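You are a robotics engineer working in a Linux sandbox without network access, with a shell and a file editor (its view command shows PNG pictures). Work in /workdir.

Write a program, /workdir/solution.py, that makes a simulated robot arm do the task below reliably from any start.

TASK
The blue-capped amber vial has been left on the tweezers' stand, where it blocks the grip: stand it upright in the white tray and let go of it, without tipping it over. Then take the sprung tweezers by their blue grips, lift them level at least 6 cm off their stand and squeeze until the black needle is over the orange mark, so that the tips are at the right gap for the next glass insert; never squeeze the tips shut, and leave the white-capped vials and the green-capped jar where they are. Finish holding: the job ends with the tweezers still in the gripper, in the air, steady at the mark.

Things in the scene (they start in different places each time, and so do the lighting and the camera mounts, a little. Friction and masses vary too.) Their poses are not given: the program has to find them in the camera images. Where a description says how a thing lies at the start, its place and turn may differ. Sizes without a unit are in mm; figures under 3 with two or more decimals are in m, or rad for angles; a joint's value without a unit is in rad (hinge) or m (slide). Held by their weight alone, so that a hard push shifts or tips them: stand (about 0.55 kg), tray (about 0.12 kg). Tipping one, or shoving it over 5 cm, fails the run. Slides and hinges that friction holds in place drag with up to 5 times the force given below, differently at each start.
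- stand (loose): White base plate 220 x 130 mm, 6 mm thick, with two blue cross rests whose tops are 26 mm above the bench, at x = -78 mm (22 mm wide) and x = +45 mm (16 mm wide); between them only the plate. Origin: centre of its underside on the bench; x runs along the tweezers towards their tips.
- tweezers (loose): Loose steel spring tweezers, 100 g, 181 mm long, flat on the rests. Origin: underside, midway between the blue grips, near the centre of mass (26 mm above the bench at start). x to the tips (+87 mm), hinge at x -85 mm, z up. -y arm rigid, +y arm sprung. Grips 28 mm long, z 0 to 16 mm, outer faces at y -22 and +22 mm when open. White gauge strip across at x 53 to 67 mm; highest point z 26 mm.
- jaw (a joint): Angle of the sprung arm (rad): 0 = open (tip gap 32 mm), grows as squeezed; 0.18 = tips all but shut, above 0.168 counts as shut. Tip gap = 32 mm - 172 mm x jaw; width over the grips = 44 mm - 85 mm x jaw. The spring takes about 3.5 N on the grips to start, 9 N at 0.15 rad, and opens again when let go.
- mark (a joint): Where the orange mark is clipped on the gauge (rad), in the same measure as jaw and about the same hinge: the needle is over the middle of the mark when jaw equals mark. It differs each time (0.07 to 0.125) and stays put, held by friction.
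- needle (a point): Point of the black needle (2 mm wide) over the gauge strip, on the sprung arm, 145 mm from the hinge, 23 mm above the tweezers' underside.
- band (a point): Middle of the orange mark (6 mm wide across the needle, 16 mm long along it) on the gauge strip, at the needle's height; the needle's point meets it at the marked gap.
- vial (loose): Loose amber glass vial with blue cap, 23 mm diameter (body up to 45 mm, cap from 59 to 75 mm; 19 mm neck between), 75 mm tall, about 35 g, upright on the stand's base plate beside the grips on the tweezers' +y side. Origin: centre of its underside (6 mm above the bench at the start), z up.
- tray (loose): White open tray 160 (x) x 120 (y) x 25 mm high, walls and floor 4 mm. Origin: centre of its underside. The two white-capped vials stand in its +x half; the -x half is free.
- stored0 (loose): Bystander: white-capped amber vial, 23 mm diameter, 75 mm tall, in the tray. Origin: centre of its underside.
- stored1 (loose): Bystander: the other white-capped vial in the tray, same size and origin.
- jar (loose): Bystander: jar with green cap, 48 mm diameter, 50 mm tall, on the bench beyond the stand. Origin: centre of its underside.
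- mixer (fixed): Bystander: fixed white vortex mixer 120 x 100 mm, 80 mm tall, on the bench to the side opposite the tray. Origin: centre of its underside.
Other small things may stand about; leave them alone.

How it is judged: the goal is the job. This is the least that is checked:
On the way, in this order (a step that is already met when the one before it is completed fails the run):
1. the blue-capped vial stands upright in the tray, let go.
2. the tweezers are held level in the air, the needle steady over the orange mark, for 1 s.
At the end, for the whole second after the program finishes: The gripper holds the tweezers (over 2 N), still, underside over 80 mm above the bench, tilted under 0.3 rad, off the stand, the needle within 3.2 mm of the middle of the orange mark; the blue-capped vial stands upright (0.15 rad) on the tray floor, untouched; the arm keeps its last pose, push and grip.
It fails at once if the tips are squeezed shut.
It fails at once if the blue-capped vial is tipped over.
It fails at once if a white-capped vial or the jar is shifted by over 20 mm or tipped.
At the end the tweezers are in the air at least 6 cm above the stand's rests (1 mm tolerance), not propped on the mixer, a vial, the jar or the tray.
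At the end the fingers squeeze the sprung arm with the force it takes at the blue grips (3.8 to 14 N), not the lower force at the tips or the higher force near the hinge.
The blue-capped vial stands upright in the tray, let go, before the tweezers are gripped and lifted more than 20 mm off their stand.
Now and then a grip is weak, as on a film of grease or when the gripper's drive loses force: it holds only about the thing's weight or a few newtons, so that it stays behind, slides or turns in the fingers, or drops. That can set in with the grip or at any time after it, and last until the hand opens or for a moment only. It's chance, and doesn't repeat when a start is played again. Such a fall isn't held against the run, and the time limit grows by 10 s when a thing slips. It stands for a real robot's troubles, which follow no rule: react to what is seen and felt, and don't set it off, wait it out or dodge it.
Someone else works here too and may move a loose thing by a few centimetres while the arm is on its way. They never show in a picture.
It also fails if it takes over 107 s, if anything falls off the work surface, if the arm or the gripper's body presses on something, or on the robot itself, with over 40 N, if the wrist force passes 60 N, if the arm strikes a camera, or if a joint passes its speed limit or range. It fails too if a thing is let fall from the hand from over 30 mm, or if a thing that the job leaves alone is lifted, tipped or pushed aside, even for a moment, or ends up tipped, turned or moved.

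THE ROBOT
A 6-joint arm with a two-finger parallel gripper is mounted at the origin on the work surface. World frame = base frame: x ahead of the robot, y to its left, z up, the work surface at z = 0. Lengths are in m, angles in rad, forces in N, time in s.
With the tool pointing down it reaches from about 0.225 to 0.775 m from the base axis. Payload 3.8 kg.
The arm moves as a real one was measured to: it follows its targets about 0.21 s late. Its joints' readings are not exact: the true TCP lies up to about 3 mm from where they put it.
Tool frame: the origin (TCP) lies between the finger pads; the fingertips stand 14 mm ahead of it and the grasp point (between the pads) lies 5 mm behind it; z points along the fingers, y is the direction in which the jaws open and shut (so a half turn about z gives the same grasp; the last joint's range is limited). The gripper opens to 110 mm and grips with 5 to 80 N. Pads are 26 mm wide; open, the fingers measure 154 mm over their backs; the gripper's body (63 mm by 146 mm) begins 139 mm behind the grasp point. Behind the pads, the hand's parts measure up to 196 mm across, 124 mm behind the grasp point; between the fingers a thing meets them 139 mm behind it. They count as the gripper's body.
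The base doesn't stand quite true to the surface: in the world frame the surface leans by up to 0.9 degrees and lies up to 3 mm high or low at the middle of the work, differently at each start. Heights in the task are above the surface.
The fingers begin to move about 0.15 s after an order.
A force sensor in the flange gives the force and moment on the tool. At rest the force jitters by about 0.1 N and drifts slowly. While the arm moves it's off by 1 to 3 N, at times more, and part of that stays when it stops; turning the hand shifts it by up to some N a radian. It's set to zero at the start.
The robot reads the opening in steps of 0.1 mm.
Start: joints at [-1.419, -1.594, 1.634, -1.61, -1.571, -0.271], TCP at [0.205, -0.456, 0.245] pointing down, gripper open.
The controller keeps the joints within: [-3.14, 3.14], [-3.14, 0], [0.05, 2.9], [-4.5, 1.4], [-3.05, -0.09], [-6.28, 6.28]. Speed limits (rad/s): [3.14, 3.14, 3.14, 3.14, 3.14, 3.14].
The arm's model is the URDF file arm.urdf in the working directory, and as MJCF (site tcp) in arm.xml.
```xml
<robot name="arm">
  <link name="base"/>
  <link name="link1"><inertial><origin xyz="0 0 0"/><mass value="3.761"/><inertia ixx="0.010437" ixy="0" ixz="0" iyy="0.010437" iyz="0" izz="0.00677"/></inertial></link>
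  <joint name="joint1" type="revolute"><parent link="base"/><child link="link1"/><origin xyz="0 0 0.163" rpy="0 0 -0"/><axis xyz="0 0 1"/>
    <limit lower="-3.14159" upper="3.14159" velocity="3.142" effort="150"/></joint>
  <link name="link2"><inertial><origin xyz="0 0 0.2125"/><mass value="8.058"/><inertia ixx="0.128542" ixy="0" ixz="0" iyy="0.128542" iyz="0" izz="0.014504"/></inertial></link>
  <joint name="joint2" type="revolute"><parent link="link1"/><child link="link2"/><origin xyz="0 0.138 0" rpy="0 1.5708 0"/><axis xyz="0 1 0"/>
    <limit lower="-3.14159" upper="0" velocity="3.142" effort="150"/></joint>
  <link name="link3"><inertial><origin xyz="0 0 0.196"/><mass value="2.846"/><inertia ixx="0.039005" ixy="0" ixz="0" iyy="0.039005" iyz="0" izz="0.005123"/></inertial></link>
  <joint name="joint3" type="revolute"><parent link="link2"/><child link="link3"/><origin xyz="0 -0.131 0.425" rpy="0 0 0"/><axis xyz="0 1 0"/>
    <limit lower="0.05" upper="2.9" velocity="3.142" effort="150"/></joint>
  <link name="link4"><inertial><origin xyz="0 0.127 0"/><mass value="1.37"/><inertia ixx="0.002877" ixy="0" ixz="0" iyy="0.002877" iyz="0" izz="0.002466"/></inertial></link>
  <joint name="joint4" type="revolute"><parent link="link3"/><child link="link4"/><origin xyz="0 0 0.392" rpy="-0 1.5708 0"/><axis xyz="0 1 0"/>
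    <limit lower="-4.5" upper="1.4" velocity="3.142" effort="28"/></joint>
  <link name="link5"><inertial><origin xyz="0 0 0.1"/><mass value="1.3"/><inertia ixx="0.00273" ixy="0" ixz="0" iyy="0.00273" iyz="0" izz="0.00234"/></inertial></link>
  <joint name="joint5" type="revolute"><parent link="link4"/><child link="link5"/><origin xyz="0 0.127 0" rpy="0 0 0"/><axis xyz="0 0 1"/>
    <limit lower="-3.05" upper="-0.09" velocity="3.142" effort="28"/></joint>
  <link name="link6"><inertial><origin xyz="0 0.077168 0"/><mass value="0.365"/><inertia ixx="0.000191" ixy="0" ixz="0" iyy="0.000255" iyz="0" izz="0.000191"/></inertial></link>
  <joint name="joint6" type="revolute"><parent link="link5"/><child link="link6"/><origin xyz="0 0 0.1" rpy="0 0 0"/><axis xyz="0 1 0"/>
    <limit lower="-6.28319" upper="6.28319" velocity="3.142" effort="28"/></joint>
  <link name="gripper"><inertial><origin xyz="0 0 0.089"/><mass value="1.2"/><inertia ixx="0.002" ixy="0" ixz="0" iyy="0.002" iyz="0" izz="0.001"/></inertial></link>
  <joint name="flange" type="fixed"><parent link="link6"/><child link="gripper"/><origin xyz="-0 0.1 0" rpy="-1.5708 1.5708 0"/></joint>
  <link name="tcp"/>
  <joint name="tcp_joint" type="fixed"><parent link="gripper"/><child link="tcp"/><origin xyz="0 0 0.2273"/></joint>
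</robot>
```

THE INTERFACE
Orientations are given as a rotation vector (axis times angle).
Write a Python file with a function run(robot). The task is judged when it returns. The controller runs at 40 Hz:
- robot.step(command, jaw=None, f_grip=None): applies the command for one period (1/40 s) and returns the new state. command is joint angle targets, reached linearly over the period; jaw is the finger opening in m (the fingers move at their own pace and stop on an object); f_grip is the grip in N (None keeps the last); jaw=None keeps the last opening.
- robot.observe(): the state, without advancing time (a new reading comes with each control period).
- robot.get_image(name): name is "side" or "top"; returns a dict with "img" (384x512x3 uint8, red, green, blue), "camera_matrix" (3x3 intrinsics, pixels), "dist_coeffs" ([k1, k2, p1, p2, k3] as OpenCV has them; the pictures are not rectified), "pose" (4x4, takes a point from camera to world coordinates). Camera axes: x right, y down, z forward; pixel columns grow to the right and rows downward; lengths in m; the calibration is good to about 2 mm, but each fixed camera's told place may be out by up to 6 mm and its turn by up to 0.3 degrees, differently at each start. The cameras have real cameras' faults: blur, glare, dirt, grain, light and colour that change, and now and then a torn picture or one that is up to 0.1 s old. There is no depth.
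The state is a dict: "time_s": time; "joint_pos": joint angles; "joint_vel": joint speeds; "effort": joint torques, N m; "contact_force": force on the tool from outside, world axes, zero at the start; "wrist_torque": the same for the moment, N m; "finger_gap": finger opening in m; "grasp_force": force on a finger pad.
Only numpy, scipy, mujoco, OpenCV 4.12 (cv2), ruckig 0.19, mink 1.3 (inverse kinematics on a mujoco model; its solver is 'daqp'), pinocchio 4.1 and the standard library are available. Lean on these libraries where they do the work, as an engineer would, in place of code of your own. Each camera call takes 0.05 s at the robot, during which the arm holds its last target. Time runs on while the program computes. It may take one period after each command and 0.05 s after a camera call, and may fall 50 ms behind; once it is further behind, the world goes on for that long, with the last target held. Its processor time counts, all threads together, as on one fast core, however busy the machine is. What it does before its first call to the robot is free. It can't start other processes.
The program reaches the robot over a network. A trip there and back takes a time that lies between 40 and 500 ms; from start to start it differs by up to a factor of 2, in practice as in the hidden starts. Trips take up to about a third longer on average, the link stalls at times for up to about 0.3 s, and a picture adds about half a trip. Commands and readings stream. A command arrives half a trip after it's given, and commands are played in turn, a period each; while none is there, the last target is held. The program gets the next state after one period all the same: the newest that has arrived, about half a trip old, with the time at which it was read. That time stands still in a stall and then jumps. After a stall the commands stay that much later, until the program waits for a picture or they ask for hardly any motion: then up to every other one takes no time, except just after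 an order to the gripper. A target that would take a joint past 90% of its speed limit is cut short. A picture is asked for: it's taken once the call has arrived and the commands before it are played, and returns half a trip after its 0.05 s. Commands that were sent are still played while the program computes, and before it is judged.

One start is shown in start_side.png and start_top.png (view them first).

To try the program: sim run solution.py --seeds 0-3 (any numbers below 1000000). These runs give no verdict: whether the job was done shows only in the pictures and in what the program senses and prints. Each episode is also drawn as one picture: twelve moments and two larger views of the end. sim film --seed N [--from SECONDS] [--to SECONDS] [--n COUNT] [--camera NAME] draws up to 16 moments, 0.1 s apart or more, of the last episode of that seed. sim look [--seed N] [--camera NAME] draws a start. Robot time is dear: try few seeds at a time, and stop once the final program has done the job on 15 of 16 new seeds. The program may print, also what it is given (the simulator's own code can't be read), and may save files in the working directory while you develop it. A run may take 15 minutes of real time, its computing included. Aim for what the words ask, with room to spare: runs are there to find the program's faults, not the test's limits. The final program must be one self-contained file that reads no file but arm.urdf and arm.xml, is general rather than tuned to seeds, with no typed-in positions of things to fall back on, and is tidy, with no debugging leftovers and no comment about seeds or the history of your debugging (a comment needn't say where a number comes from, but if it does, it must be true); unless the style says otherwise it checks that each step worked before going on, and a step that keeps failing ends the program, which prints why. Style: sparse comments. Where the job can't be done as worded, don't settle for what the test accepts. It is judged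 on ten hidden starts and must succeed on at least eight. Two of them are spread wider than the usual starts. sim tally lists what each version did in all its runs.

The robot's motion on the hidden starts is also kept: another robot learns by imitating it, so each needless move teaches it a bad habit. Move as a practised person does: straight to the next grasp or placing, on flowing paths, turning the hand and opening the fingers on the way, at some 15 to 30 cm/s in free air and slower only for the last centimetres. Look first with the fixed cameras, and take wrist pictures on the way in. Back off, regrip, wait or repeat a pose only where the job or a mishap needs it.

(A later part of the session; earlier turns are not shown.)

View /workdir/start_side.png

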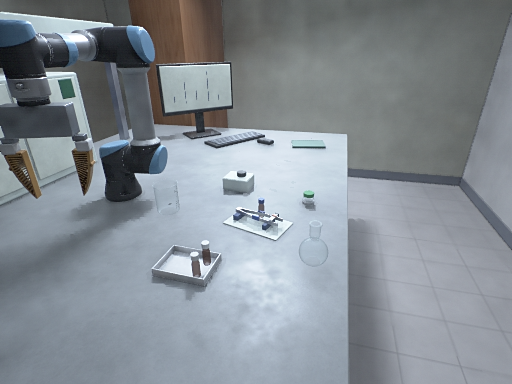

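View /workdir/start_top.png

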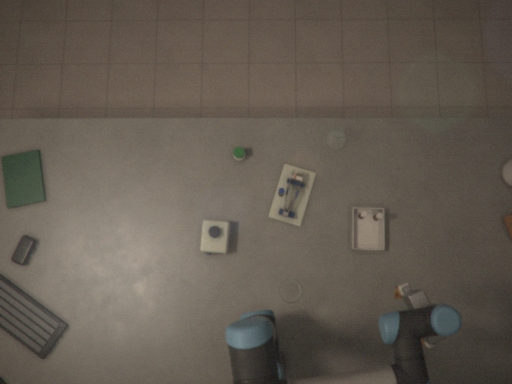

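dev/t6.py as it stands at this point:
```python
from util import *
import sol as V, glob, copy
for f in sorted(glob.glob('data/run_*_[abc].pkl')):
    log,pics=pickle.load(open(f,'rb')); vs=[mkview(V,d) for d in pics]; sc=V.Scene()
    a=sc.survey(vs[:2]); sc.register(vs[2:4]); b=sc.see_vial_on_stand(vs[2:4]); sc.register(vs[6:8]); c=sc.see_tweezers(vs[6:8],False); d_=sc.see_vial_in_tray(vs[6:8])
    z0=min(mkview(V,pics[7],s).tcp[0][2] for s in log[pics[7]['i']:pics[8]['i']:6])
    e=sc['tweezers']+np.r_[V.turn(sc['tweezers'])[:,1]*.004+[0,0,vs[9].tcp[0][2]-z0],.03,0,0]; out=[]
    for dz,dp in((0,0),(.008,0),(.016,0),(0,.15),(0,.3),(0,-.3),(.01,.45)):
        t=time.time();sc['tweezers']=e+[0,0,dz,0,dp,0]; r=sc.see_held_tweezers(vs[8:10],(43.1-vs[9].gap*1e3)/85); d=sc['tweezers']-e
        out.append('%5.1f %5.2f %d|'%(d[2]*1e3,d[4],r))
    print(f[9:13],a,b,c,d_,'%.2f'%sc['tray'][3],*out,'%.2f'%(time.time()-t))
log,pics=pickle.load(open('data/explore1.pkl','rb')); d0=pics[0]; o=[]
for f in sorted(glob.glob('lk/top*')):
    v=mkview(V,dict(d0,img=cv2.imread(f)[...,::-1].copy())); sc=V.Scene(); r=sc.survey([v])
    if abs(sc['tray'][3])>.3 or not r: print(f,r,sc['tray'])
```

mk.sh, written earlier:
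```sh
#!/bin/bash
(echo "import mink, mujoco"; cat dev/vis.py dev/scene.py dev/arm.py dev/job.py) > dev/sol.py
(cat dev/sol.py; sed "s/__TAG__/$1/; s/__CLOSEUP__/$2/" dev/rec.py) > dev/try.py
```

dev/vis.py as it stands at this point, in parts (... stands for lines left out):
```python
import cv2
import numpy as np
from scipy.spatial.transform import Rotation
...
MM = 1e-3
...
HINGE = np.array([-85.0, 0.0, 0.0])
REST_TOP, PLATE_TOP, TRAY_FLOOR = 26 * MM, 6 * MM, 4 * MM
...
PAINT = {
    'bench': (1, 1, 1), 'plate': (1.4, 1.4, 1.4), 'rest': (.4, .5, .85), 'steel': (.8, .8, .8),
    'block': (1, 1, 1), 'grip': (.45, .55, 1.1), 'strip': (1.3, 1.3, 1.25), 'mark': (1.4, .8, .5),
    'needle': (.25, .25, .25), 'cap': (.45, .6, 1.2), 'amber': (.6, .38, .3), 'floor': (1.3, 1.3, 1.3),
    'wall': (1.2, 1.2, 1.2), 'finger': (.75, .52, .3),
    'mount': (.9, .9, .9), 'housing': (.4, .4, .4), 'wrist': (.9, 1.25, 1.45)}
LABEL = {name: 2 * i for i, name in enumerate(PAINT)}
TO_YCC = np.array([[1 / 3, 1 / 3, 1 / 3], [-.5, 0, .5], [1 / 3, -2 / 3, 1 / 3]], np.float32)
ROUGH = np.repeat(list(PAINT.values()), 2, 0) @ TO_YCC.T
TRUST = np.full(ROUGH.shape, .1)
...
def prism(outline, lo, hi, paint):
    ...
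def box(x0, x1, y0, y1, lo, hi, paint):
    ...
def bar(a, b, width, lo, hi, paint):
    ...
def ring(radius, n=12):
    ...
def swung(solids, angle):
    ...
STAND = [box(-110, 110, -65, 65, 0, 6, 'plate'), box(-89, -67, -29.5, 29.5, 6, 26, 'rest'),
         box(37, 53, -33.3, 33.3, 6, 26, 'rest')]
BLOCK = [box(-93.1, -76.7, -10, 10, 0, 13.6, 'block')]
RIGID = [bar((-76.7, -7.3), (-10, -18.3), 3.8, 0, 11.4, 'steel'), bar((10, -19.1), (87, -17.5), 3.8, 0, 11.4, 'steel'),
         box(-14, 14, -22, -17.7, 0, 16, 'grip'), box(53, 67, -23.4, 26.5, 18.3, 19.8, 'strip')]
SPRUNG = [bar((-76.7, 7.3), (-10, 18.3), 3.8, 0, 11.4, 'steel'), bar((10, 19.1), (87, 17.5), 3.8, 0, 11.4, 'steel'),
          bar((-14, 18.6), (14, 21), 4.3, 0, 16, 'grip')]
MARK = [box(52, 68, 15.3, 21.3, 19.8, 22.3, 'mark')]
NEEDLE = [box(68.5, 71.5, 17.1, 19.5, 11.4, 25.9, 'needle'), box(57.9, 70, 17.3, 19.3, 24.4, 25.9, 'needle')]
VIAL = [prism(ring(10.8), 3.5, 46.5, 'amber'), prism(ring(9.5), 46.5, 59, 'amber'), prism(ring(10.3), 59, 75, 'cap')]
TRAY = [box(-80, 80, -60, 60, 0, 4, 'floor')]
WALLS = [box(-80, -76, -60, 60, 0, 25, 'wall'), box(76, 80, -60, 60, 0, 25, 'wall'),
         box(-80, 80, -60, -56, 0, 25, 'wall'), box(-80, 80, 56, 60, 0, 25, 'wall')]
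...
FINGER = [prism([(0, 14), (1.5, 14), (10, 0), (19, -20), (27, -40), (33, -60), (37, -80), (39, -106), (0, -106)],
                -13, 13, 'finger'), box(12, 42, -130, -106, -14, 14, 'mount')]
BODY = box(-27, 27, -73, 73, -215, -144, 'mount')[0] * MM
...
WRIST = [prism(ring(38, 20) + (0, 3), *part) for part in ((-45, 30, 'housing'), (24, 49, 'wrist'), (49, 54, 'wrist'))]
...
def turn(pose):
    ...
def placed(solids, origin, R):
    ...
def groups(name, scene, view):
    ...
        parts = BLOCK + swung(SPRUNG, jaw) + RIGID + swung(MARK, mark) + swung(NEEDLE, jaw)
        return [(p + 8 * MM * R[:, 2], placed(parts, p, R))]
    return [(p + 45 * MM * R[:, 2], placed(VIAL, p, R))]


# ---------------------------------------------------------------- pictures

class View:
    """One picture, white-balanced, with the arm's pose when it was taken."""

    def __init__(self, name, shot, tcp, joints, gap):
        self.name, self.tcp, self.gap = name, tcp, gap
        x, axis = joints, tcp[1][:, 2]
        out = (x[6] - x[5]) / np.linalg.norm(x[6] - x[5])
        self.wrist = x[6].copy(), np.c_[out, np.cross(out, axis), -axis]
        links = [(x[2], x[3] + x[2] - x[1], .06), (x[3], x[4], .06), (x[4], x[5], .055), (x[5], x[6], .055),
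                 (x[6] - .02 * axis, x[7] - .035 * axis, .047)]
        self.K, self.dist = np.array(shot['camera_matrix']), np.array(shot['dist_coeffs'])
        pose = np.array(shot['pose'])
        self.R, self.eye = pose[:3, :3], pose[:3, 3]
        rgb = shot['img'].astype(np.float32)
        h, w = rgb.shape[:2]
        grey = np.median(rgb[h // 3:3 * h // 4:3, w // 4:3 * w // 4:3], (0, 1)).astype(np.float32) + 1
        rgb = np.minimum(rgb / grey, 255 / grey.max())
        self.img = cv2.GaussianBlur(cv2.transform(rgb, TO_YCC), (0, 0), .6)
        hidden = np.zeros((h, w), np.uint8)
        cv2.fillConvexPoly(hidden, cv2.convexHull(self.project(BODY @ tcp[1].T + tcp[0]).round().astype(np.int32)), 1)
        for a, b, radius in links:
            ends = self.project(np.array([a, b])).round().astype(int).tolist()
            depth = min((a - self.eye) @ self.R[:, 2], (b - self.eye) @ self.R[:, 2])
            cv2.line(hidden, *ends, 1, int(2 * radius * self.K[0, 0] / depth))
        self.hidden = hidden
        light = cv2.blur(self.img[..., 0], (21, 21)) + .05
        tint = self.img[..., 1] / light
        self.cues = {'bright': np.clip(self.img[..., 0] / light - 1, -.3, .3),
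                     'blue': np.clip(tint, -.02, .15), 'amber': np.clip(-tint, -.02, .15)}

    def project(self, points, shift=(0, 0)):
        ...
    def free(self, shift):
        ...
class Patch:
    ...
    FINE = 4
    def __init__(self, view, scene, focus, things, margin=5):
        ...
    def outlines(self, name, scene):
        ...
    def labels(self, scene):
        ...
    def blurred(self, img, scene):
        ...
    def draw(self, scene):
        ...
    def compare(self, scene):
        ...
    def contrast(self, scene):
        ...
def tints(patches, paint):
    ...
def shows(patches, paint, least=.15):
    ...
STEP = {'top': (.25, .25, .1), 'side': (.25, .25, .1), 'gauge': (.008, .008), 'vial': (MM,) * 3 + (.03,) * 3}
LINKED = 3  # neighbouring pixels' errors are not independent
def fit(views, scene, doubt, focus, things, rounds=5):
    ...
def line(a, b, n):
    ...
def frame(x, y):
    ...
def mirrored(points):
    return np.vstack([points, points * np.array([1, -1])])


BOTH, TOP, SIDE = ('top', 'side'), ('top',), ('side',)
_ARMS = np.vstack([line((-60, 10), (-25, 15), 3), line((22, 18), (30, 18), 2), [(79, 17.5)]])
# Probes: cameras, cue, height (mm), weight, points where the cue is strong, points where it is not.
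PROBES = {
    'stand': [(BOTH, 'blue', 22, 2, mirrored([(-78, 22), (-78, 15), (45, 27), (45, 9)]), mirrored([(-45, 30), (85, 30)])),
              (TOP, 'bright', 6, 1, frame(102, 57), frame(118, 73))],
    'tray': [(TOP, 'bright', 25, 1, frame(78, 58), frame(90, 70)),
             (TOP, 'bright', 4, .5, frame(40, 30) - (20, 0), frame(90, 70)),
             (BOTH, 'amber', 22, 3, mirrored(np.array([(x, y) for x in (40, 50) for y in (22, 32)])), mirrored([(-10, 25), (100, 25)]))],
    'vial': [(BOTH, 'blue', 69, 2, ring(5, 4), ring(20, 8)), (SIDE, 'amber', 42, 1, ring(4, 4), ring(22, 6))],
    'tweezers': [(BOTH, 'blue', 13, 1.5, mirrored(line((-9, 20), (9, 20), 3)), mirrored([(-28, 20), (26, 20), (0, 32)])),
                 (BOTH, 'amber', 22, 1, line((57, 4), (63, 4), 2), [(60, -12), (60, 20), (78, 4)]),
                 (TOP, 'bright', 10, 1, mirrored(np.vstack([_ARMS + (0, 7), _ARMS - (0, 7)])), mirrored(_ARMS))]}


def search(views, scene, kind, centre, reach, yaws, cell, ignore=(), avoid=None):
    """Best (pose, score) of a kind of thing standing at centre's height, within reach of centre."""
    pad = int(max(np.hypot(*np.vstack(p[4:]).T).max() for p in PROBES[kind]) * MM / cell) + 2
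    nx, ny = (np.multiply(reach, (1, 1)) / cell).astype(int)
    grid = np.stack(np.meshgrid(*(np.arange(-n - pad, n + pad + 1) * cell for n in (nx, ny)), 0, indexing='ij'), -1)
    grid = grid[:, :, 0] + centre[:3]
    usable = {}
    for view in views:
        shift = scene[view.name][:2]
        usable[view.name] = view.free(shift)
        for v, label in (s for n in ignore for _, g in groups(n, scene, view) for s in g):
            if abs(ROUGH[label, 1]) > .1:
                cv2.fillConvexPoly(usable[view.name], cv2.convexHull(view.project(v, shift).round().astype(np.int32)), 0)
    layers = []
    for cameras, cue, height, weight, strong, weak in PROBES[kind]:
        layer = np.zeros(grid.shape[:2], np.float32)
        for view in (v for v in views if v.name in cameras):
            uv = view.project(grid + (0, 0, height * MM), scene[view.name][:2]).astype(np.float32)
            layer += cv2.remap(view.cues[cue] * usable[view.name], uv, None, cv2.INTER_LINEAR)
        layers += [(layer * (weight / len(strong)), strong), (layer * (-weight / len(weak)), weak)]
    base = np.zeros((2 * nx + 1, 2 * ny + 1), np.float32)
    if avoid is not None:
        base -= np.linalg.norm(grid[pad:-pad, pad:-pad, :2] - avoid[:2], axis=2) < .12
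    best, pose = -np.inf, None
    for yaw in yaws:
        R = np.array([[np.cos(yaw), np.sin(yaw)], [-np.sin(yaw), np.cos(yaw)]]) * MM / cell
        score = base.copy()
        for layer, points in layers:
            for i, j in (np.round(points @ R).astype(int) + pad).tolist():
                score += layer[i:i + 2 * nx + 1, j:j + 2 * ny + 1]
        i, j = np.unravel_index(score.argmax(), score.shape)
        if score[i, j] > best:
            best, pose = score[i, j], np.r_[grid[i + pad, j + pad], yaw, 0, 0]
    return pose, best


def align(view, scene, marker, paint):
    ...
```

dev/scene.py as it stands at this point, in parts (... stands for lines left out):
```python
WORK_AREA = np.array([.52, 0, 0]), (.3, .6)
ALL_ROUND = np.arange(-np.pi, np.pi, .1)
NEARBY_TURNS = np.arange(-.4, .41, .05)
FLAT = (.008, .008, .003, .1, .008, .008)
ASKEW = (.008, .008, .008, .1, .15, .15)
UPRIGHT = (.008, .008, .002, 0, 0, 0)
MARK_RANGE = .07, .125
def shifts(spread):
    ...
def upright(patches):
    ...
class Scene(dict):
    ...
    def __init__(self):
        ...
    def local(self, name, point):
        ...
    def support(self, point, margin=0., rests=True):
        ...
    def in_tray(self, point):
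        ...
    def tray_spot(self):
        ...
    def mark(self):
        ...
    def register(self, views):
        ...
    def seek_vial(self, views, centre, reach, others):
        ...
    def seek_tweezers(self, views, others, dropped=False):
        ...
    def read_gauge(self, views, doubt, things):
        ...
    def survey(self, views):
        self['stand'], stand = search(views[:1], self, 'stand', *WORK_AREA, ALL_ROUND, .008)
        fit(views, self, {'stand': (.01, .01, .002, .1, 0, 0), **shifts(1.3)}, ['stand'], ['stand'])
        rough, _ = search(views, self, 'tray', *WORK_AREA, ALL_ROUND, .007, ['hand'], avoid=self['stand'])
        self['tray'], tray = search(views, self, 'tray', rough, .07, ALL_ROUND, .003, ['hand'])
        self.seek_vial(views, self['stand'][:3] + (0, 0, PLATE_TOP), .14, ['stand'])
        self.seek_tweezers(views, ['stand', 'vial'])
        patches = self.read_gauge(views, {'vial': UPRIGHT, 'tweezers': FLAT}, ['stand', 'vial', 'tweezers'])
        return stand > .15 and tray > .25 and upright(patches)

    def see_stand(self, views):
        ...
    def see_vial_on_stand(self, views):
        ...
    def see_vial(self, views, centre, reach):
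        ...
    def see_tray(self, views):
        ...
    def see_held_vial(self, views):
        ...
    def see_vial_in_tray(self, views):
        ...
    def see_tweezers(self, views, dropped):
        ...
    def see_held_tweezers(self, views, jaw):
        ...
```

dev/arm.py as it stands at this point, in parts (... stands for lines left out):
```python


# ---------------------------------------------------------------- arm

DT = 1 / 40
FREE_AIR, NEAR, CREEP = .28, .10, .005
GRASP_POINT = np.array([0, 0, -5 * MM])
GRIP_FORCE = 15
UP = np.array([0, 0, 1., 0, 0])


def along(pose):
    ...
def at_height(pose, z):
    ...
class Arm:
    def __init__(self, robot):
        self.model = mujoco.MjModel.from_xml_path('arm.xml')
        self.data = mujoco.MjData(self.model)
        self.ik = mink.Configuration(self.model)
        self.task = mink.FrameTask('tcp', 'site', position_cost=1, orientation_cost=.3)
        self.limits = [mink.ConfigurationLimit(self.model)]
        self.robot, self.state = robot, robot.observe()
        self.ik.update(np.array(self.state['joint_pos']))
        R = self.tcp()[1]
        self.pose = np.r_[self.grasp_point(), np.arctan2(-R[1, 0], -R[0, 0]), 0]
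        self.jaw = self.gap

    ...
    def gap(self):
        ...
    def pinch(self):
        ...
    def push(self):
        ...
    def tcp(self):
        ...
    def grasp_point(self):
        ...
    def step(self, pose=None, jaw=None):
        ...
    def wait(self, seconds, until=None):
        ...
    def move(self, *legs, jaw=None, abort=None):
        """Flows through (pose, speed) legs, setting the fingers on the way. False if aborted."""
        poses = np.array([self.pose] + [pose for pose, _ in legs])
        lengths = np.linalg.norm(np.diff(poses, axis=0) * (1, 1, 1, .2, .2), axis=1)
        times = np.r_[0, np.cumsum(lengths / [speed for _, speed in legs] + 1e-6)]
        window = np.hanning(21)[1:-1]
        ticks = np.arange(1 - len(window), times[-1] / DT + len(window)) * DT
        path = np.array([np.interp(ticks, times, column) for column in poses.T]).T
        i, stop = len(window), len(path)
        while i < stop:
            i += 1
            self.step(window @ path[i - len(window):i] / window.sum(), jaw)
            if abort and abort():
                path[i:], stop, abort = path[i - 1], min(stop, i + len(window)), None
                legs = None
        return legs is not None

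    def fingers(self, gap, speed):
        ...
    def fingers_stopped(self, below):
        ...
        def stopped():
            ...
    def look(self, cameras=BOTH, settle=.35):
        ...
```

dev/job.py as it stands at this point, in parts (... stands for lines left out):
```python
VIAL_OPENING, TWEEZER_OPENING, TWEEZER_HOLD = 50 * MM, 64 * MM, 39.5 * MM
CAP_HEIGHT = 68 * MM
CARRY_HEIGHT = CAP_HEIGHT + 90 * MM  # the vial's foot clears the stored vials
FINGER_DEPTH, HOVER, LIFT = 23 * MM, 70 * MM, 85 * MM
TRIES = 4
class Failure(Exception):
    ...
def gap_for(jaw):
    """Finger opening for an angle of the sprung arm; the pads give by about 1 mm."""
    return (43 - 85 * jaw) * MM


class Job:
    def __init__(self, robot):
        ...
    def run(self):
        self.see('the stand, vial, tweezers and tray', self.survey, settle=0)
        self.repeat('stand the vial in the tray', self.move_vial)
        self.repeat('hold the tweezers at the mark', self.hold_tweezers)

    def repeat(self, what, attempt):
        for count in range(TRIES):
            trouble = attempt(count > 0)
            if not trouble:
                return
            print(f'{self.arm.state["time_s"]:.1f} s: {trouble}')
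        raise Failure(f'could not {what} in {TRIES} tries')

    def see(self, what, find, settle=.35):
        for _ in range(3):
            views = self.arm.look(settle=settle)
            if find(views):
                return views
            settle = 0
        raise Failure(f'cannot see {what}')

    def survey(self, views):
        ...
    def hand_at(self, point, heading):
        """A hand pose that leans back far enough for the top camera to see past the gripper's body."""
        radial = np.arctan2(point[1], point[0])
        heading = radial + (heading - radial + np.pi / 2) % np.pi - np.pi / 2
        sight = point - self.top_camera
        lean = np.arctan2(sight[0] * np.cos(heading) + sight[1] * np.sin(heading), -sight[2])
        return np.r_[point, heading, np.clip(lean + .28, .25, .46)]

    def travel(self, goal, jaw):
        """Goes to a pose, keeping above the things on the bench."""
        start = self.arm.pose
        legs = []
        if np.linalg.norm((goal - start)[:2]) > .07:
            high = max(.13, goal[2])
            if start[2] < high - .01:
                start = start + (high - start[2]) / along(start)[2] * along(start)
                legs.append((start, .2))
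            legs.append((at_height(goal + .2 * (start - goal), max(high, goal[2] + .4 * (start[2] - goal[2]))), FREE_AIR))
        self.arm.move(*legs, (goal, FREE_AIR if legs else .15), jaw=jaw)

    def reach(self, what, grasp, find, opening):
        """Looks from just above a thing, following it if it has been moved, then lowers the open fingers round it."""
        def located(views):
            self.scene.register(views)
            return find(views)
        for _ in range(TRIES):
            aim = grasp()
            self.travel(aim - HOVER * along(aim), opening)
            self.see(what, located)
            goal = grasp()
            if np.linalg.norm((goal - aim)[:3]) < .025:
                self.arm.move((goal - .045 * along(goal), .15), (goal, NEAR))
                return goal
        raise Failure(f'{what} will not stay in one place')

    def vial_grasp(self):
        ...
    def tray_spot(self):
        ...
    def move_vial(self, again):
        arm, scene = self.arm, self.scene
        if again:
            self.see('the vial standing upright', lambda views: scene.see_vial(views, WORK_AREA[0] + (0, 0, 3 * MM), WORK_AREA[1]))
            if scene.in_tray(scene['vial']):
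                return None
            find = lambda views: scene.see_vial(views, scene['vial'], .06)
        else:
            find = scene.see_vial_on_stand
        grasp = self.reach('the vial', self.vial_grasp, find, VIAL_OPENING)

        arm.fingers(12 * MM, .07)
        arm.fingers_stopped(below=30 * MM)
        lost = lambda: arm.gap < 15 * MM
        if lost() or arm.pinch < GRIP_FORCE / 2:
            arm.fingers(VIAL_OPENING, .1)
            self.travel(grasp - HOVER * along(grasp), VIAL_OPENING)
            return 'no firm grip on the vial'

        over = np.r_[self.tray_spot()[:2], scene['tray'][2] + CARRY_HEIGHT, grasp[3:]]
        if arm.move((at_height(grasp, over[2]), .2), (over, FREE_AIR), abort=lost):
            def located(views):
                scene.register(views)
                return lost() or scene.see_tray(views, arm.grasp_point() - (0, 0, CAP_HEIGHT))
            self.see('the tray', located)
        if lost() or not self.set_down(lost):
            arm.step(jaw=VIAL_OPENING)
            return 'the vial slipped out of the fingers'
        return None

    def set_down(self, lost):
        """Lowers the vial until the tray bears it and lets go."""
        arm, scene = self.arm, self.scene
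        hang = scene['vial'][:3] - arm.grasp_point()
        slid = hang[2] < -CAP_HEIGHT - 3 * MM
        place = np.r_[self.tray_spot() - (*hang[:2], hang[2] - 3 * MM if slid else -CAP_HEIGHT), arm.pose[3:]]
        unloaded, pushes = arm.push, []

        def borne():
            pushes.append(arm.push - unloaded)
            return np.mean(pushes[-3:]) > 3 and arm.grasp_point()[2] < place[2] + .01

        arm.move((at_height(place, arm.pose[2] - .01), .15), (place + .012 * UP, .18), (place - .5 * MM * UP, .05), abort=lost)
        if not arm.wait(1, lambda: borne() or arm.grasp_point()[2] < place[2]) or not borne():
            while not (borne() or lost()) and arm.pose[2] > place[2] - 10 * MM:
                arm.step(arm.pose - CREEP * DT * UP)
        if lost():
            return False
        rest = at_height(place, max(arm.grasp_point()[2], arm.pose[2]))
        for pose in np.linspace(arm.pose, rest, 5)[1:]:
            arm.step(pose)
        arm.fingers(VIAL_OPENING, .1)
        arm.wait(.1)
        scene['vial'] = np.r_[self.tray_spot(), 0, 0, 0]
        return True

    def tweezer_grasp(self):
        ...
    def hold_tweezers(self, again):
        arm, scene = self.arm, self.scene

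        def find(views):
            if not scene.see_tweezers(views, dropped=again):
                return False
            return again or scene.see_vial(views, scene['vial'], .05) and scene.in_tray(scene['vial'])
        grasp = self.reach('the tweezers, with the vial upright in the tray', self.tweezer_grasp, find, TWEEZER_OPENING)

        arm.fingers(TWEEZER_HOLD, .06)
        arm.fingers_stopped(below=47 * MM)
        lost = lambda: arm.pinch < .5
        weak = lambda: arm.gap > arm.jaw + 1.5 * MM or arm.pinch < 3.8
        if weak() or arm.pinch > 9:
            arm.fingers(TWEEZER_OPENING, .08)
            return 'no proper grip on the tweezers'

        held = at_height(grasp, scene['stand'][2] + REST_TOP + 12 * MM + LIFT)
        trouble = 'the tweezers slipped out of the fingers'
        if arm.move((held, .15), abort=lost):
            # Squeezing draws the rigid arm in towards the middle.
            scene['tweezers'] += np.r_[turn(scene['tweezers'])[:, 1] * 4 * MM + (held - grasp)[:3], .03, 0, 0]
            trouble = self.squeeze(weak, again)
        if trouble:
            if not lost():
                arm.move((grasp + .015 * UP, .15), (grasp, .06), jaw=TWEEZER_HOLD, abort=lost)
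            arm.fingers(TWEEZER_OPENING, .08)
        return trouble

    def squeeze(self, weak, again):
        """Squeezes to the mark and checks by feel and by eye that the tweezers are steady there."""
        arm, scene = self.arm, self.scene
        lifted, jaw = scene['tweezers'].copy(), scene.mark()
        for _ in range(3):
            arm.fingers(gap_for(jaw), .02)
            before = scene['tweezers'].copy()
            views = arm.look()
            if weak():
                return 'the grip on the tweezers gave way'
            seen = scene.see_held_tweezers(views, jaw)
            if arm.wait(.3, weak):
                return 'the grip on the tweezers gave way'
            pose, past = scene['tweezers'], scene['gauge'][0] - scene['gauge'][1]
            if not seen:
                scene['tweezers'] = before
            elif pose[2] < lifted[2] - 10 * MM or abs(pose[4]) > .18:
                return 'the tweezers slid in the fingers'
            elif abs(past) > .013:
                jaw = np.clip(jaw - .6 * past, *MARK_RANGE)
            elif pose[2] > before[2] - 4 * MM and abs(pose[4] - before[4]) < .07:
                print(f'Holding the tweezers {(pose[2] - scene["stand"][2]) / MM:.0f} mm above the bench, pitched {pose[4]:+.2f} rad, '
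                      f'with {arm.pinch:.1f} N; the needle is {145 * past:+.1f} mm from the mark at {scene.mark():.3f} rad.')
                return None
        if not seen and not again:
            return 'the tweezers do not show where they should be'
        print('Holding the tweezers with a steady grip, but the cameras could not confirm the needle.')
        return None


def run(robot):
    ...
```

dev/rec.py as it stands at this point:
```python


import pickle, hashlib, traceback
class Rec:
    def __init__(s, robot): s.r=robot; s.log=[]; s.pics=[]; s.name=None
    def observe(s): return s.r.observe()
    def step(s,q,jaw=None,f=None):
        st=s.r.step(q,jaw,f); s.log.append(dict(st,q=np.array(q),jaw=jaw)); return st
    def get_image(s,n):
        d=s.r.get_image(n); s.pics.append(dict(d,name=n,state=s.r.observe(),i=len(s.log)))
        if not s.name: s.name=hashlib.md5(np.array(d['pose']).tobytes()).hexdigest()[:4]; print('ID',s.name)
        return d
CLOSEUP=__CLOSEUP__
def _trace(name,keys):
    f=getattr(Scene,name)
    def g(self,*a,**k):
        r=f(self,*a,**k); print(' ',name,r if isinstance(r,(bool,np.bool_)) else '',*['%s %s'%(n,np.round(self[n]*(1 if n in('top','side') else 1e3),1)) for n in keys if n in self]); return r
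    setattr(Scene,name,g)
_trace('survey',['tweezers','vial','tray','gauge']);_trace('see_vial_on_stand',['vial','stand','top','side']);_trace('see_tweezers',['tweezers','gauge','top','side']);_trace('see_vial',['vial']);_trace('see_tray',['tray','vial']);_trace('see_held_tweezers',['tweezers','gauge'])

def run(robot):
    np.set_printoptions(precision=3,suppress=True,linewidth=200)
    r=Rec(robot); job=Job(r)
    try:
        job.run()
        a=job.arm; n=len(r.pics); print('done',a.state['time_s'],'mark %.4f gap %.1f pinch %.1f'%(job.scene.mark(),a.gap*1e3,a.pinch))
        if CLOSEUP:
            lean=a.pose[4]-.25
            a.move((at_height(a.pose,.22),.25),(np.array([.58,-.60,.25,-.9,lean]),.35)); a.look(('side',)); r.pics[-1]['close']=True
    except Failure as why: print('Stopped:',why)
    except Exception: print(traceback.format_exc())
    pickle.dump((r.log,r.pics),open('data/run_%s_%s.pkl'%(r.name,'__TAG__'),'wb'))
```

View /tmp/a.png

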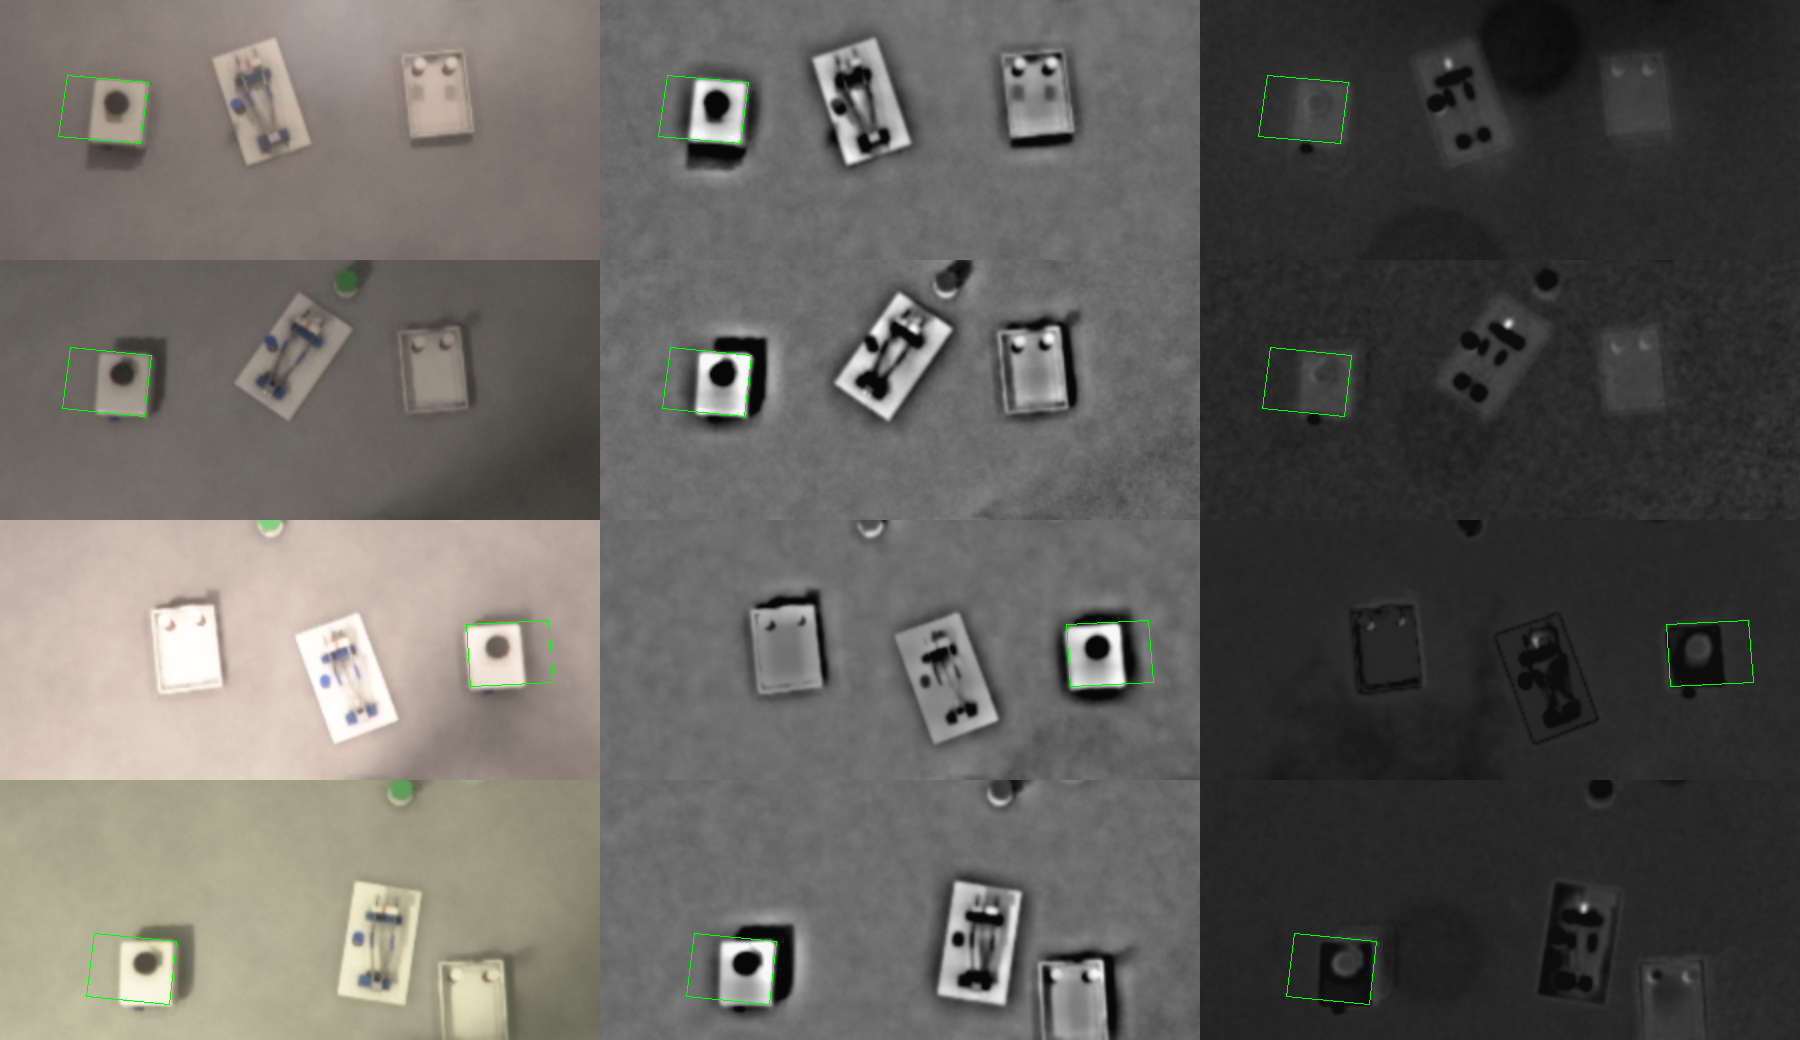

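```bash
cd /workdir; python - <<'E'
s=open('dev/vis.py').read()
s=s.replace("""    'vial': [(BOTH""","""    'mixer': [(TOP, 'bright', 90, 1, ring(36, 12), ring(10, 6))],
    'vial': [(BOTH""")
s=s.replace("avoid=None","avoid=()").replace("""    if avoid is not None:
        base -= np.linalg.norm(grid[pad:-pad, pad:-pad, :2] - avoid[:2], axis=2) < .12""","""    for point in avoid:
        base -= np.linalg.norm(grid[pad:-pad, pad:-pad, :2] - point[:2], axis=2) < .12""")
open('dev/vis.py','w').write(s)
s=open('dev/scene.py').read()
s=s.replace("""        rough, _ = search(views, self, 'tray', *WORK_AREA, ALL_ROUND, .007, ['hand'], avoid=self['stand'])
""","""        mixer, _ = search(views, self, 'mixer', *WORK_AREA, [0], .007, avoid=[self['stand']])
        rough, _ = search(views, self, 'tray', *WORK_AREA, ALL_ROUND, .007, ['hand'], avoid=[self['stand'], mixer])
""")
open('dev/scene.py','w').write(s)

s=open('dev/arm.py').read()
i=s.index("    def look(")
s=s[:i]+'''    def picture(self, name):
        """Takes a picture, and a second one if the first is washed out for that camera."""
        for _ in range(2):
            shot = self.robot.get_image(name)
            level, usual = np.median(shot['img'][CENTRE]), self.exposure.get(name, 0)
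            self.exposure[name] = min(level, usual or level)
            if level < max(225, 1.1 * usual):
                break
        self.state = self.robot.observe()
        return View(name, shot, self.tcp(), self.data.xpos, self.gap)

    def look(self, settle=SETTLE):
        self.wait(settle)
        return [self.picture(name) for name in BOTH]
'''
s=s.replace("        self.jaw = self.gap\n","        self.jaw, self.exposure = self.gap, {}\n").replace("DT = 1 / 40\n","DT, SETTLE = 1 / 40, .35\n")
s=s.replace("""        i, stop = len(window), len(path)
""","""        i, stop, aborted = len(window), len(path), False
""").replace("""            if abort and abort():
                path[i:], stop, abort = path[i - 1], min(stop, i + len(window)), None
                legs = None
        return legs is not None""","""            if abort and not aborted and abort():
                path[i:], stop, aborted = path[i - 1], min(stop, i + len(window)), True
        return not aborted""")
open('dev/arm.py','w').write(s)
s=open('dev/vis.py').read()
s=s.replace("rgb[h // 3:3 * h // 4:3, w // 4:3 * w // 4:3]","rgb[CENTRE]").replace("class View:","CENTRE = np.s_[128:288:3, 128:384:3]\n\n\nclass View:").replace("pictures\n\nCENTRE","pictures\n\nCENTRE")
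open('dev/vis.py','w').write(s)
E
cat > dev/job.py <<'E'


# ---------------------------------------------------------------- the job

VIAL_OPENING, TWEEZER_OPENING, TWEEZER_HOLD = 50 * MM, 64 * MM, 39.5 * MM
CAP_HEIGHT = 68 * MM
CARRY_HEIGHT = CAP_HEIGHT + 90 * MM  # the vial's foot clears the stored vials
TRAVEL_HEIGHT, FINGER_DEPTH, HOVER, LIFT = 130 * MM, 23 * MM, 70 * MM, 85 * MM
TRIES = 4


class Failure(Exception):
    pass


def gap_for(jaw):
    """Finger opening for an angle of the sprung arm; the pads give by about 1 mm."""
    return (43 - 85 * jaw) * MM


class Job:
    def __init__(self, robot):
        self.scene = Scene()
        self.arm = Arm(robot)
        self.top_camera = None

    def run(self):
        self.top_camera = self.see('the stand, the vial and the tray', self.scene.survey, settle=0)[0].eye
        self.repeat('stand the vial in the tray', self.move_vial)
        self.repeat('hold the tweezers at the mark', self.hold_tweezers)

    def repeat(self, what, attempt):
        for count in range(TRIES):
            trouble = attempt(again=count > 0)
            if not trouble:
                return
            print(f'At {self.arm.state["time_s"]:.1f} s: {trouble}.')
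        raise Failure(f'could not {what} in {TRIES} tries')

    def see(self, what, find, settle=SETTLE):
        for pause in (settle, 0, 0):
            views = self.arm.look(pause)
            if find(views):
                return views
        raise Failure(f'cannot see {what}')

    def hand_at(self, point, heading):
        """A hand pose that leans back far enough for the top camera to see past the gripper's body."""
        radial = np.arctan2(point[1], point[0])
        heading = radial + (heading - radial + np.pi / 2) % np.pi - np.pi / 2
        sight = point - self.top_camera
        lean = np.arctan2(sight[0] * np.cos(heading) + sight[1] * np.sin(heading), -sight[2])
        return np.r_[point, heading, np.clip(lean + .28, .25, .46)]

    def travel(self, goal, jaw):
        """Goes to a pose, keeping above the things on the bench."""
        start, legs = self.arm.pose, []
        if np.linalg.norm((goal - start)[:2]) > .07:
            high = max(TRAVEL_HEIGHT, goal[2])
            if start[2] < high - .02:
                start = start + (high - start[2]) / along(start)[2] * along(start)
                legs.append((start, .2))
            height = max(high, goal[2] + .4 * (start[2] - goal[2]))
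            legs.append((at_height(goal + .2 * (start - goal), height), FREE_AIR))
        self.arm.move(*legs, (goal, FREE_AIR if legs else .15), jaw=jaw)

    def reach(self, what, grasp, find, opening):
        """Looks from just above a thing, follows it if it has been moved, and lowers the open fingers round it."""
        def located(views):
            self.scene.register(views)
            return find(views)

        for _ in range(TRIES):
            aim = grasp()
            self.travel(aim - HOVER * along(aim), opening)
            self.see(what, located)
            goal = grasp()
            if np.linalg.norm((goal - aim)[:3]) < .025:
                self.arm.move((goal - .045 * along(goal), .15), (goal, NEAR))
                return goal
        raise Failure(f'{what} will not stay in one place')

    def vial_grasp(self):
        return self.hand_at(self.scene['vial'][:3] + (0, 0, CAP_HEIGHT), self.scene['stand'][3])

    def vial_lost(self):
        return self.arm.gap < 15 * MM

    def move_vial(self, again):
        arm, scene = self.arm, self.scene
        find = scene.see_vial_on_stand
        if again:
            self.see('the vial standing upright', lambda views: scene.see_vial(views, *WORK_AREA))
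            if scene.in_tray(scene['vial']):
                return None
            find = lambda views: scene.see_vial(views, scene['vial'], .06)
        grasp = self.reach('the vial', self.vial_grasp, find, VIAL_OPENING)

        arm.fingers(12 * MM, .07)
        arm.fingers_stopped(below=30 * MM)
        if self.vial_lost() or arm.pinch < GRIP_FORCE / 2:
            arm.fingers(VIAL_OPENING, .1)
            self.travel(grasp - HOVER * along(grasp), VIAL_OPENING)
            return 'no firm grip on the vial'

        def located(views):
            scene.register(views)
            scene['vial'] = np.r_[arm.grasp_point() - (0, 0, CAP_HEIGHT), 0, 0, 0]
            found = scene.see_tray(views)
            scene.see_held_vial(views)
            return found

        over = np.r_[scene.tray_spot()[:2], scene['tray'][2] + CARRY_HEIGHT, grasp[3:]]
        if arm.move((at_height(grasp, over[2]), .2), (over, FREE_AIR), abort=self.vial_lost):
            self.see('the tray', located)
        if self.vial_lost() or not self.set_down():
            arm.move((at_height(arm.pose, over[2]), .2), jaw=VIAL_OPENING)
            return 'the vial slipped out of the fingers'
        return None

    def set_down(self):
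        """Lowers the vial until the tray bears it and lets go."""
        arm, scene = self.arm, self.scene
        hang = scene['vial'][:3] - arm.grasp_point()
        hang[2] = hang[2] - 3 * MM if hang[2] < -CAP_HEIGHT - 4 * MM else -CAP_HEIGHT
        place = np.r_[scene.tray_spot() - hang, arm.pose[3:]]
        unloaded, pushes = arm.push, []

        def borne():
            pushes.append(arm.push - unloaded)
            return np.mean(pushes[-3:]) > 3 and arm.grasp_point()[2] < place[2] + .03

        arm.move((at_height(place, arm.pose[2] - .01), .15), (place + .012 * UP, .18), (place - .5 * MM * UP, .05),
                 abort=self.vial_lost)
        arm.wait(1, lambda: borne() or self.vial_lost() or arm.grasp_point()[2] < place[2] + MM)
        while not (borne() or self.vial_lost()):
            if arm.pose[2] < place[2] - 14 * MM:
                raise Failure("the vial does not meet the tray's floor")
            arm.step(arm.pose - CREEP * DT * UP)
        if self.vial_lost():
            return False
        for pose in np.linspace(arm.pose, at_height(place, arm.grasp_point()[2]), 5)[1:]:
            arm.step(pose)
        arm.fingers(VIAL_OPENING, .1)
        arm.wait(.1)
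        return True

    def tweezer_grasp(self):
        pose = self.scene['tweezers']
        R = turn(pose)
        point = pose[:3] + R @ (-1.5 * MM, 0, 12 * MM)
        under = max(self.scene.support(point + R @ (0, y, 0), margin=.014) for y in (-.03, .03))
        point[2] = max(point[2], under + FINGER_DEPTH + 2 * MM)
        return self.hand_at(point, pose[3])

    def tweezers_lost(self):
        return self.arm.pinch < .5

    def squeeze_failing(self):
        return self.arm.gap > TWEEZER_HOLD + 1.5 * MM or self.arm.pinch < 3.8

    def hold_tweezers(self, again):
        arm, scene = self.arm, self.scene

        def find(views):
            return scene.see_tweezers(views, dropped=again) and (again or scene.see_vial_in_tray(views))

        grasp = self.reach('the tweezers, with the vial upright in the tray', self.tweezer_grasp, find, TWEEZER_OPENING)
        arm.fingers(TWEEZER_HOLD, .06)
        arm.fingers_stopped(below=47 * MM)
        if self.squeeze_failing() or arm.pinch > 9:
            arm.fingers(TWEEZER_OPENING, .08)
            return 'no proper grip on the tweezers'

        lying = scene['tweezers']
        held = at_height(grasp, grasp[2] - lying[2] + scene['stand'][2] + REST_TOP + LIFT) - (0, 0, 0, 0, lying[4])
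        trouble = 'the tweezers slipped out of the fingers'
        if arm.move((held, .15), abort=self.tweezers_lost):
            # Squeezing draws the rigid arm in towards the middle.
            scene['tweezers'] = np.r_[lying[:3] + (held - grasp)[:3] + 4 * MM * turn(lying)[:, 1], lying[3] + .03, 0, 0]
            trouble = self.squeeze()
        if trouble:
            if not self.tweezers_lost():
                arm.move((grasp + .015 * UP, .15), (grasp, .06), jaw=TWEEZER_HOLD, abort=self.tweezers_lost)
            arm.fingers(TWEEZER_OPENING, .08)
            scene['tweezers'] = lying
        return trouble

    def squeeze(self):
        """Squeezes to the mark and checks by feel and by eye that the tweezers are steady there."""
        arm, scene = self.arm, self.scene
        height, mark = scene['tweezers'][2], scene.mark()
        jaw = mark

        def giving_way():
            return self.squeeze_failing() or arm.gap > arm.jaw + 1.2 * MM

        for _ in range(3):
            arm.fingers(gap_for(jaw), .02)
            before = scene['tweezers'].copy()
            views = arm.look()
            if self.squeeze_failing():
                return 'the grip on the tweezers gave way'
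            readable = scene.see_held_tweezers(views, jaw)
            if arm.wait(.25, giving_way):
                return 'the grip on the tweezers gave way'
            pose, past = scene['tweezers'], scene['gauge'][0] - scene['gauge'][1]
            if pose[2] < height - 10 * MM or abs(pose[4]) > .18:
                return 'the tweezers slid in the fingers'
            steady = pose[2] > before[2] - 4 * MM and abs(pose[4] - before[4]) < .07
            if readable and steady and abs(past) < .013:
                print(f'Holding the tweezers {(pose[2] - scene["stand"][2]) / MM:.0f} mm above the bench, '
                      f'pitched {pose[4]:+.2f} rad, with {arm.pinch:.1f} N; '
                      f'the needle is {145 * past:+.1f} mm from the mark at {mark:.3f} rad.')
                return None
            if readable and steady:
                jaw = np.clip(jaw - .6 * past, mark - .012, mark + .012)
        if not steady:
            return 'the tweezers keep creeping in the fingers'
        print(f'Holding the tweezers at the mark as read on the stand ({mark:.3f} rad); the cameras could not confirm it.')
        return None


def run(robot):
    try:
        Job(robot).run()
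    except Failure as why:
        print(f'Stopped: {why}.')
E
python - <<'E'
s=open('/workdir/dev/rec.py').read()
s=s.replace("_trace('see_tray',['tray','vial'])","_trace('see_tray',['tray']);_trace('see_held_vial',['vial'])")
s=s.replace("""        st=s.r.step(q,jaw,f);""","""        if s.hook: jaw,f=s.hook(jaw,f)
        st=s.r.step(q,jaw,f);""").replace("s.name=None","s.name=None; s.hook=None")
s=s.replace("    try:\n        job.run()","    inject(job,r)\n    try:\n        job.run()")
s+='''
def inject(job,r):
    F='__FAULT__'.split(','); a=job.arm; S=dict(n=0,m=0,k=0)
    if 'stale' in F:
        f=job.scene.survey
        def g(v):
            ok=f(v); sc=job.scene
            for n,d in (('stand',(.035,-.02)),('tweezers',(.035,-.02)),('vial',(.04,.01)),('tray',(.035,.03))): sc[n][:2]+=d
            return ok
        job.scene.survey=g
    def hook(jaw,f):
        vial=a.jaw<.013; tw=.03<a.jaw<.04
        if 'behind' in F and S['n']<30 and (S['n'] or vial and a.pinch>10 and a.pose[2]>job.scene['vial'][2]+.069):
            S['n']+=1; return (.026 if S['n']==1 else .012 if S['n']==30 else None),f
        if 'drop' in F and S['m']<20 and (S['m'] or tw and a.pose[2]>.115):
            S['m']+=1; return (.048 if S['m']==1 else a.jaw if S['m']==20 else None),f
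        if 'weak' in F and S['k']>=0 and (S['k'] or tw and a.jaw<.039):
            S['k']=-1 if a.jaw>.05 else 1
            if a.jaw<.0445: return .0432,f
        return jaw,f
    r.hook=hook
'''
open('/workdir/dev/rec.py','w').write(s)
s=open('/workdir/dev/mk.sh').read().replace('s/__CLOSEUP__/$2/','s/__CLOSEUP__/$2/; s/__FAULT__/$3/'); open('/workdir/dev/mk.sh','w').write(s)
E
dev/mk.sh d False stale,weak; export OMP_NUM_THREADS=1 OPENBLAS_NUM_THREADS=1; python dev/t6.py | cut -c1-50 | tail -20; sim run dev/try.py --seeds 17 | cut -c1-190;  dev/mk.sh e False behind,drop; sim run dev/try.py --seeds 18-19 | cut -c1-190
```

```text
01f4 True True True True 0.06  -0.2 -0.01 1|   6.8
2272 True True True True 0.06   0.8 -0.00 1|  -9.7
28a5 True True True True 0.06   0.2 -0.05 1|   8.1
30db True True True True 0.06  -0.6 -0.01 1|   7.6
41ae True True True True -0.04  -0.5 -0.00 1|  -0.
431e True True True True 0.06   0.7  0.01 1|  -8.7
55f6 True True True True -0.04  -0.9 -0.03 1|   1.
55fd True True True True -0.04   1.6 -0.01 1|   1.
562d True True True True 0.06  -2.2 -0.01 1|  -2.2
618b True True True True -0.04   0.9 -0.01 1|   7.
62b2 True True True True 0.06   0.2 -0.01 1|   0.1
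8817 True True True True -0.04   1.8  0.01 1|   1.
cccb True True True True 0.06   0.7  0.00 1|   0.5
cf54 True True True True 0.06   0.3 -0.02 1|   0.7
db2e True True True True -0.04   0.1 -0.00 1|   5.
e670 True True True True -0.04  -1.9 -0.03 1|  -2.
fdc6 True True True True 0.06  -1.0 -0.01 1|  -0.7
lk/top_32.png True [ 0.231 -0.497  0.     1.158  0
lk/top_56.png True [ 0.231 -0.496  0.     1.158  0
seed 17: ran (40.38 s, 0.37 s of it while the program computed)
  peaks (forces smoothed over 0.04 s; joint_speed as a share of its limit): {'wrist_N': 1.26, 'joint_speed': 0.21}
  printed:
    ID 94a6
      survey True tweezers [ 585.3  -11.7   26.4 -398.9    7.6    1.6] vial [611.6  22.    7.8   0.    0.    0. ] tray [419.  280.    0.  -41.6   0.    0. ] gauge [ 0.  80.2]
      see_vial_on_stand True vial [619.5  14.3   4.    0.    0.    0. ] stand [ 600.   -20.9   -3.6 -410.7    0.3   17.6] top [-1.3  3.2  1.2] side [-1.5 -0.5  0.7]
      see_vial_on_stand True vial [620.5  13.2   2.6   0.    0.    0. ] stand [ 599.6  -20.9   -4.5 -412.7   -3.2   20.1] top [-1.4  3.1  1.2] side [-1.6 -0.6  0.7]
    At 13.1 s: no firm grip on the vial.
      see_vial True vial [620.1  12.8   3.6   0.    0.    0. ]
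      see_vial True vial [621.3  12.2   3.9   0.    0.    0. ]
    At 21.6 s: no firm grip on the vial.
      see_vial True vial [621.3  12.3   3.5   0.    0.    0. ]
      see_vial True vial [621.4  12.2   3.4   0.    0.    0. ]
    At 30.0 s: no firm grip on the vial.
      see_vial True vial [621.4  12.3   4.1   0.    0.    0. ]
      see_vial True vial [621.4  12.2   3.4   0.    0.    0. ]
    At 38.6 s: no firm grip on the vial.
    Stopped: could not stand the vial in the tray in 4 tries
seed 17 drawn, picture: /workdir/pics/film_21_17.png
1 run
seed 18: ran (40.03 s, 1.07 s of it while the program computed)
  peaks (forces smoothed over 0.04 s; joint_speed as a share of its limit): {'wrist_N': 15.83, 'joint_speed': 0.25}
  printed:
    ID b337
      survey True tweezers [ 511.2   73.3   25.4 -155.3   -9.4    9.4] vial [487.2 116.6   4.2   0.    0.    0. ] tray [ 495.   241.     0.  -141.6    0.     0. ] gauge [  0.  112.5]
      see_vial_on_stand True vial [488.6 119.6   4.2   0.    0.    0. ] stand [ 506.4   77.3   -2.2 -160.6  -18.5  -15.5] top [0.6 0.6 1.2] side [-0.8 -2.   0.7]
      see_tray True tray [ 497.5  244.9   -2.3 -111.9    0.     0. ]
      see_held_vial  vial [459.7 246.7  91.1   0.    1.9  -0.8]
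    At 10.8 s: the vial slipped out of the fingers.
      see_vial True vial [489.1 121.4   3.7   0.    0.    0. ]
      see_vial True vial [489.9 118.2   4.8   0.    0.    0. ]
      see_tray True tray [ 498.2  244.9   -4.  -110.9    0.     0. ]
      see_held_vial  vial [461.5 247.6  85.1   0.   24.9  21.7]
      see_tweezers True tweezers [ 512.2   71.3   23.7 -161.    -5.2    9.5] gauge [  0.  109.3] top [-0.8  0.4  1.2] side [-0.6 -2.2  0.7]
      see_vial True vial [464.2 248.8   1.    0.    0.    0. ]
    At 29.4 s: the grip on the tweezers gave way.
      see_tweezers True tweezers [ 511.6   67.7   22.4 -154.4  -27.9  110.5] gauge [  0.  109.3] top [-0.3  1.2  1.2] side [-0.4 -2.1  0.7]
      see_held_tweezers True tweezers [514.4  72.4 101.3 -89.1 -16.7  27.3] gauge [106.6 107.7]
      see_held_tweezers True tweezers [513.7  72.3 105.8 -94.  -40.2  33.3] gauge [108.6 108.8]
    Holding the tweezers 111 mm above the bench, pitched -0.04 rad, with 7.4 N; the needle is -0.0 mm from the mark at 0.111 rad.
    done 38.425 mark 0.1110 gap 33.8 pinch 7.4
seed 19: ran (42.59 s, 0.81 s of it while the program computed)
  peaks (forces smoothed over 0.04 s; joint_speed as a share of its limit): {'wrist_N': 15.23, 'joint_speed': 0.24}
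  printed:
    ID 6bc2
      survey True tweezers [ 614.3  142.9   23.3 -366.6   -9.9   12.5] vial [628.1 181.9   5.3   0.    0.    0. ] tray [440.  388.    0.   58.4   0.    0. ] gauge [  0.  111.2]
      see_vial_on_stand True vial [625.8 173.4   2.    0.    0.    0. ] stand [ 614.5  130.    -6.6 -358.9   -9.8   -2.4] top [-1.  -0.6  1.2] side [-0.3 -1.   0.7]
    At 10.6 s: the vial slipped out of the fingers.
      see_vial True vial [625.7 173.2   1.    0.    0.    0. ]
      see_vial True vial [624.5 176.1   0.8   0.    0.    0. ]
      see_tray True tray [437.6 385.2  -1.4  40.5   0.    0. ]
      see_held_vial  vial [404.7 387.3  91.4   0.   26.2 -11.3]
      see_tweezers True tweezers [ 613.1  131.3   23.3 -367.2   -4.7    5.6] gauge [  0.  114.2] top [-1.9 -0.4  1.2] side [-0.3 -0.7  0.7]
      see_vial True vial [406.4 378.4   1.8   0.    0.    0. ]
    At 33.2 s: the grip on the tweezers gave way.
      see_tweezers True tweezers [ 609.5  129.8   20.8 -392.2    9.8   51.7] gauge [  0.  114.2] top [-0.2 -0.5  1.2] side [-0.1 -0.7  0.7]
      see_held_tweezers True tweezers [ 611.4  138.2  107.  -306.2  -21.8   39.6] gauge [107.9 109.1]
    Holding the tweezers 110 mm above the bench, pitched -0.02 rad, with 7.6 N; the needle is -0.2 mm from the mark at 0.113 rad.
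    done 40.95 mark 0.1126 gap 33.7 pinch 7.6
seed 18 drawn, picture: /workdir/pics/film_23_18.png
seed 19 drawn, picture: /workdir/pics/film_23_19.png
2 run
```

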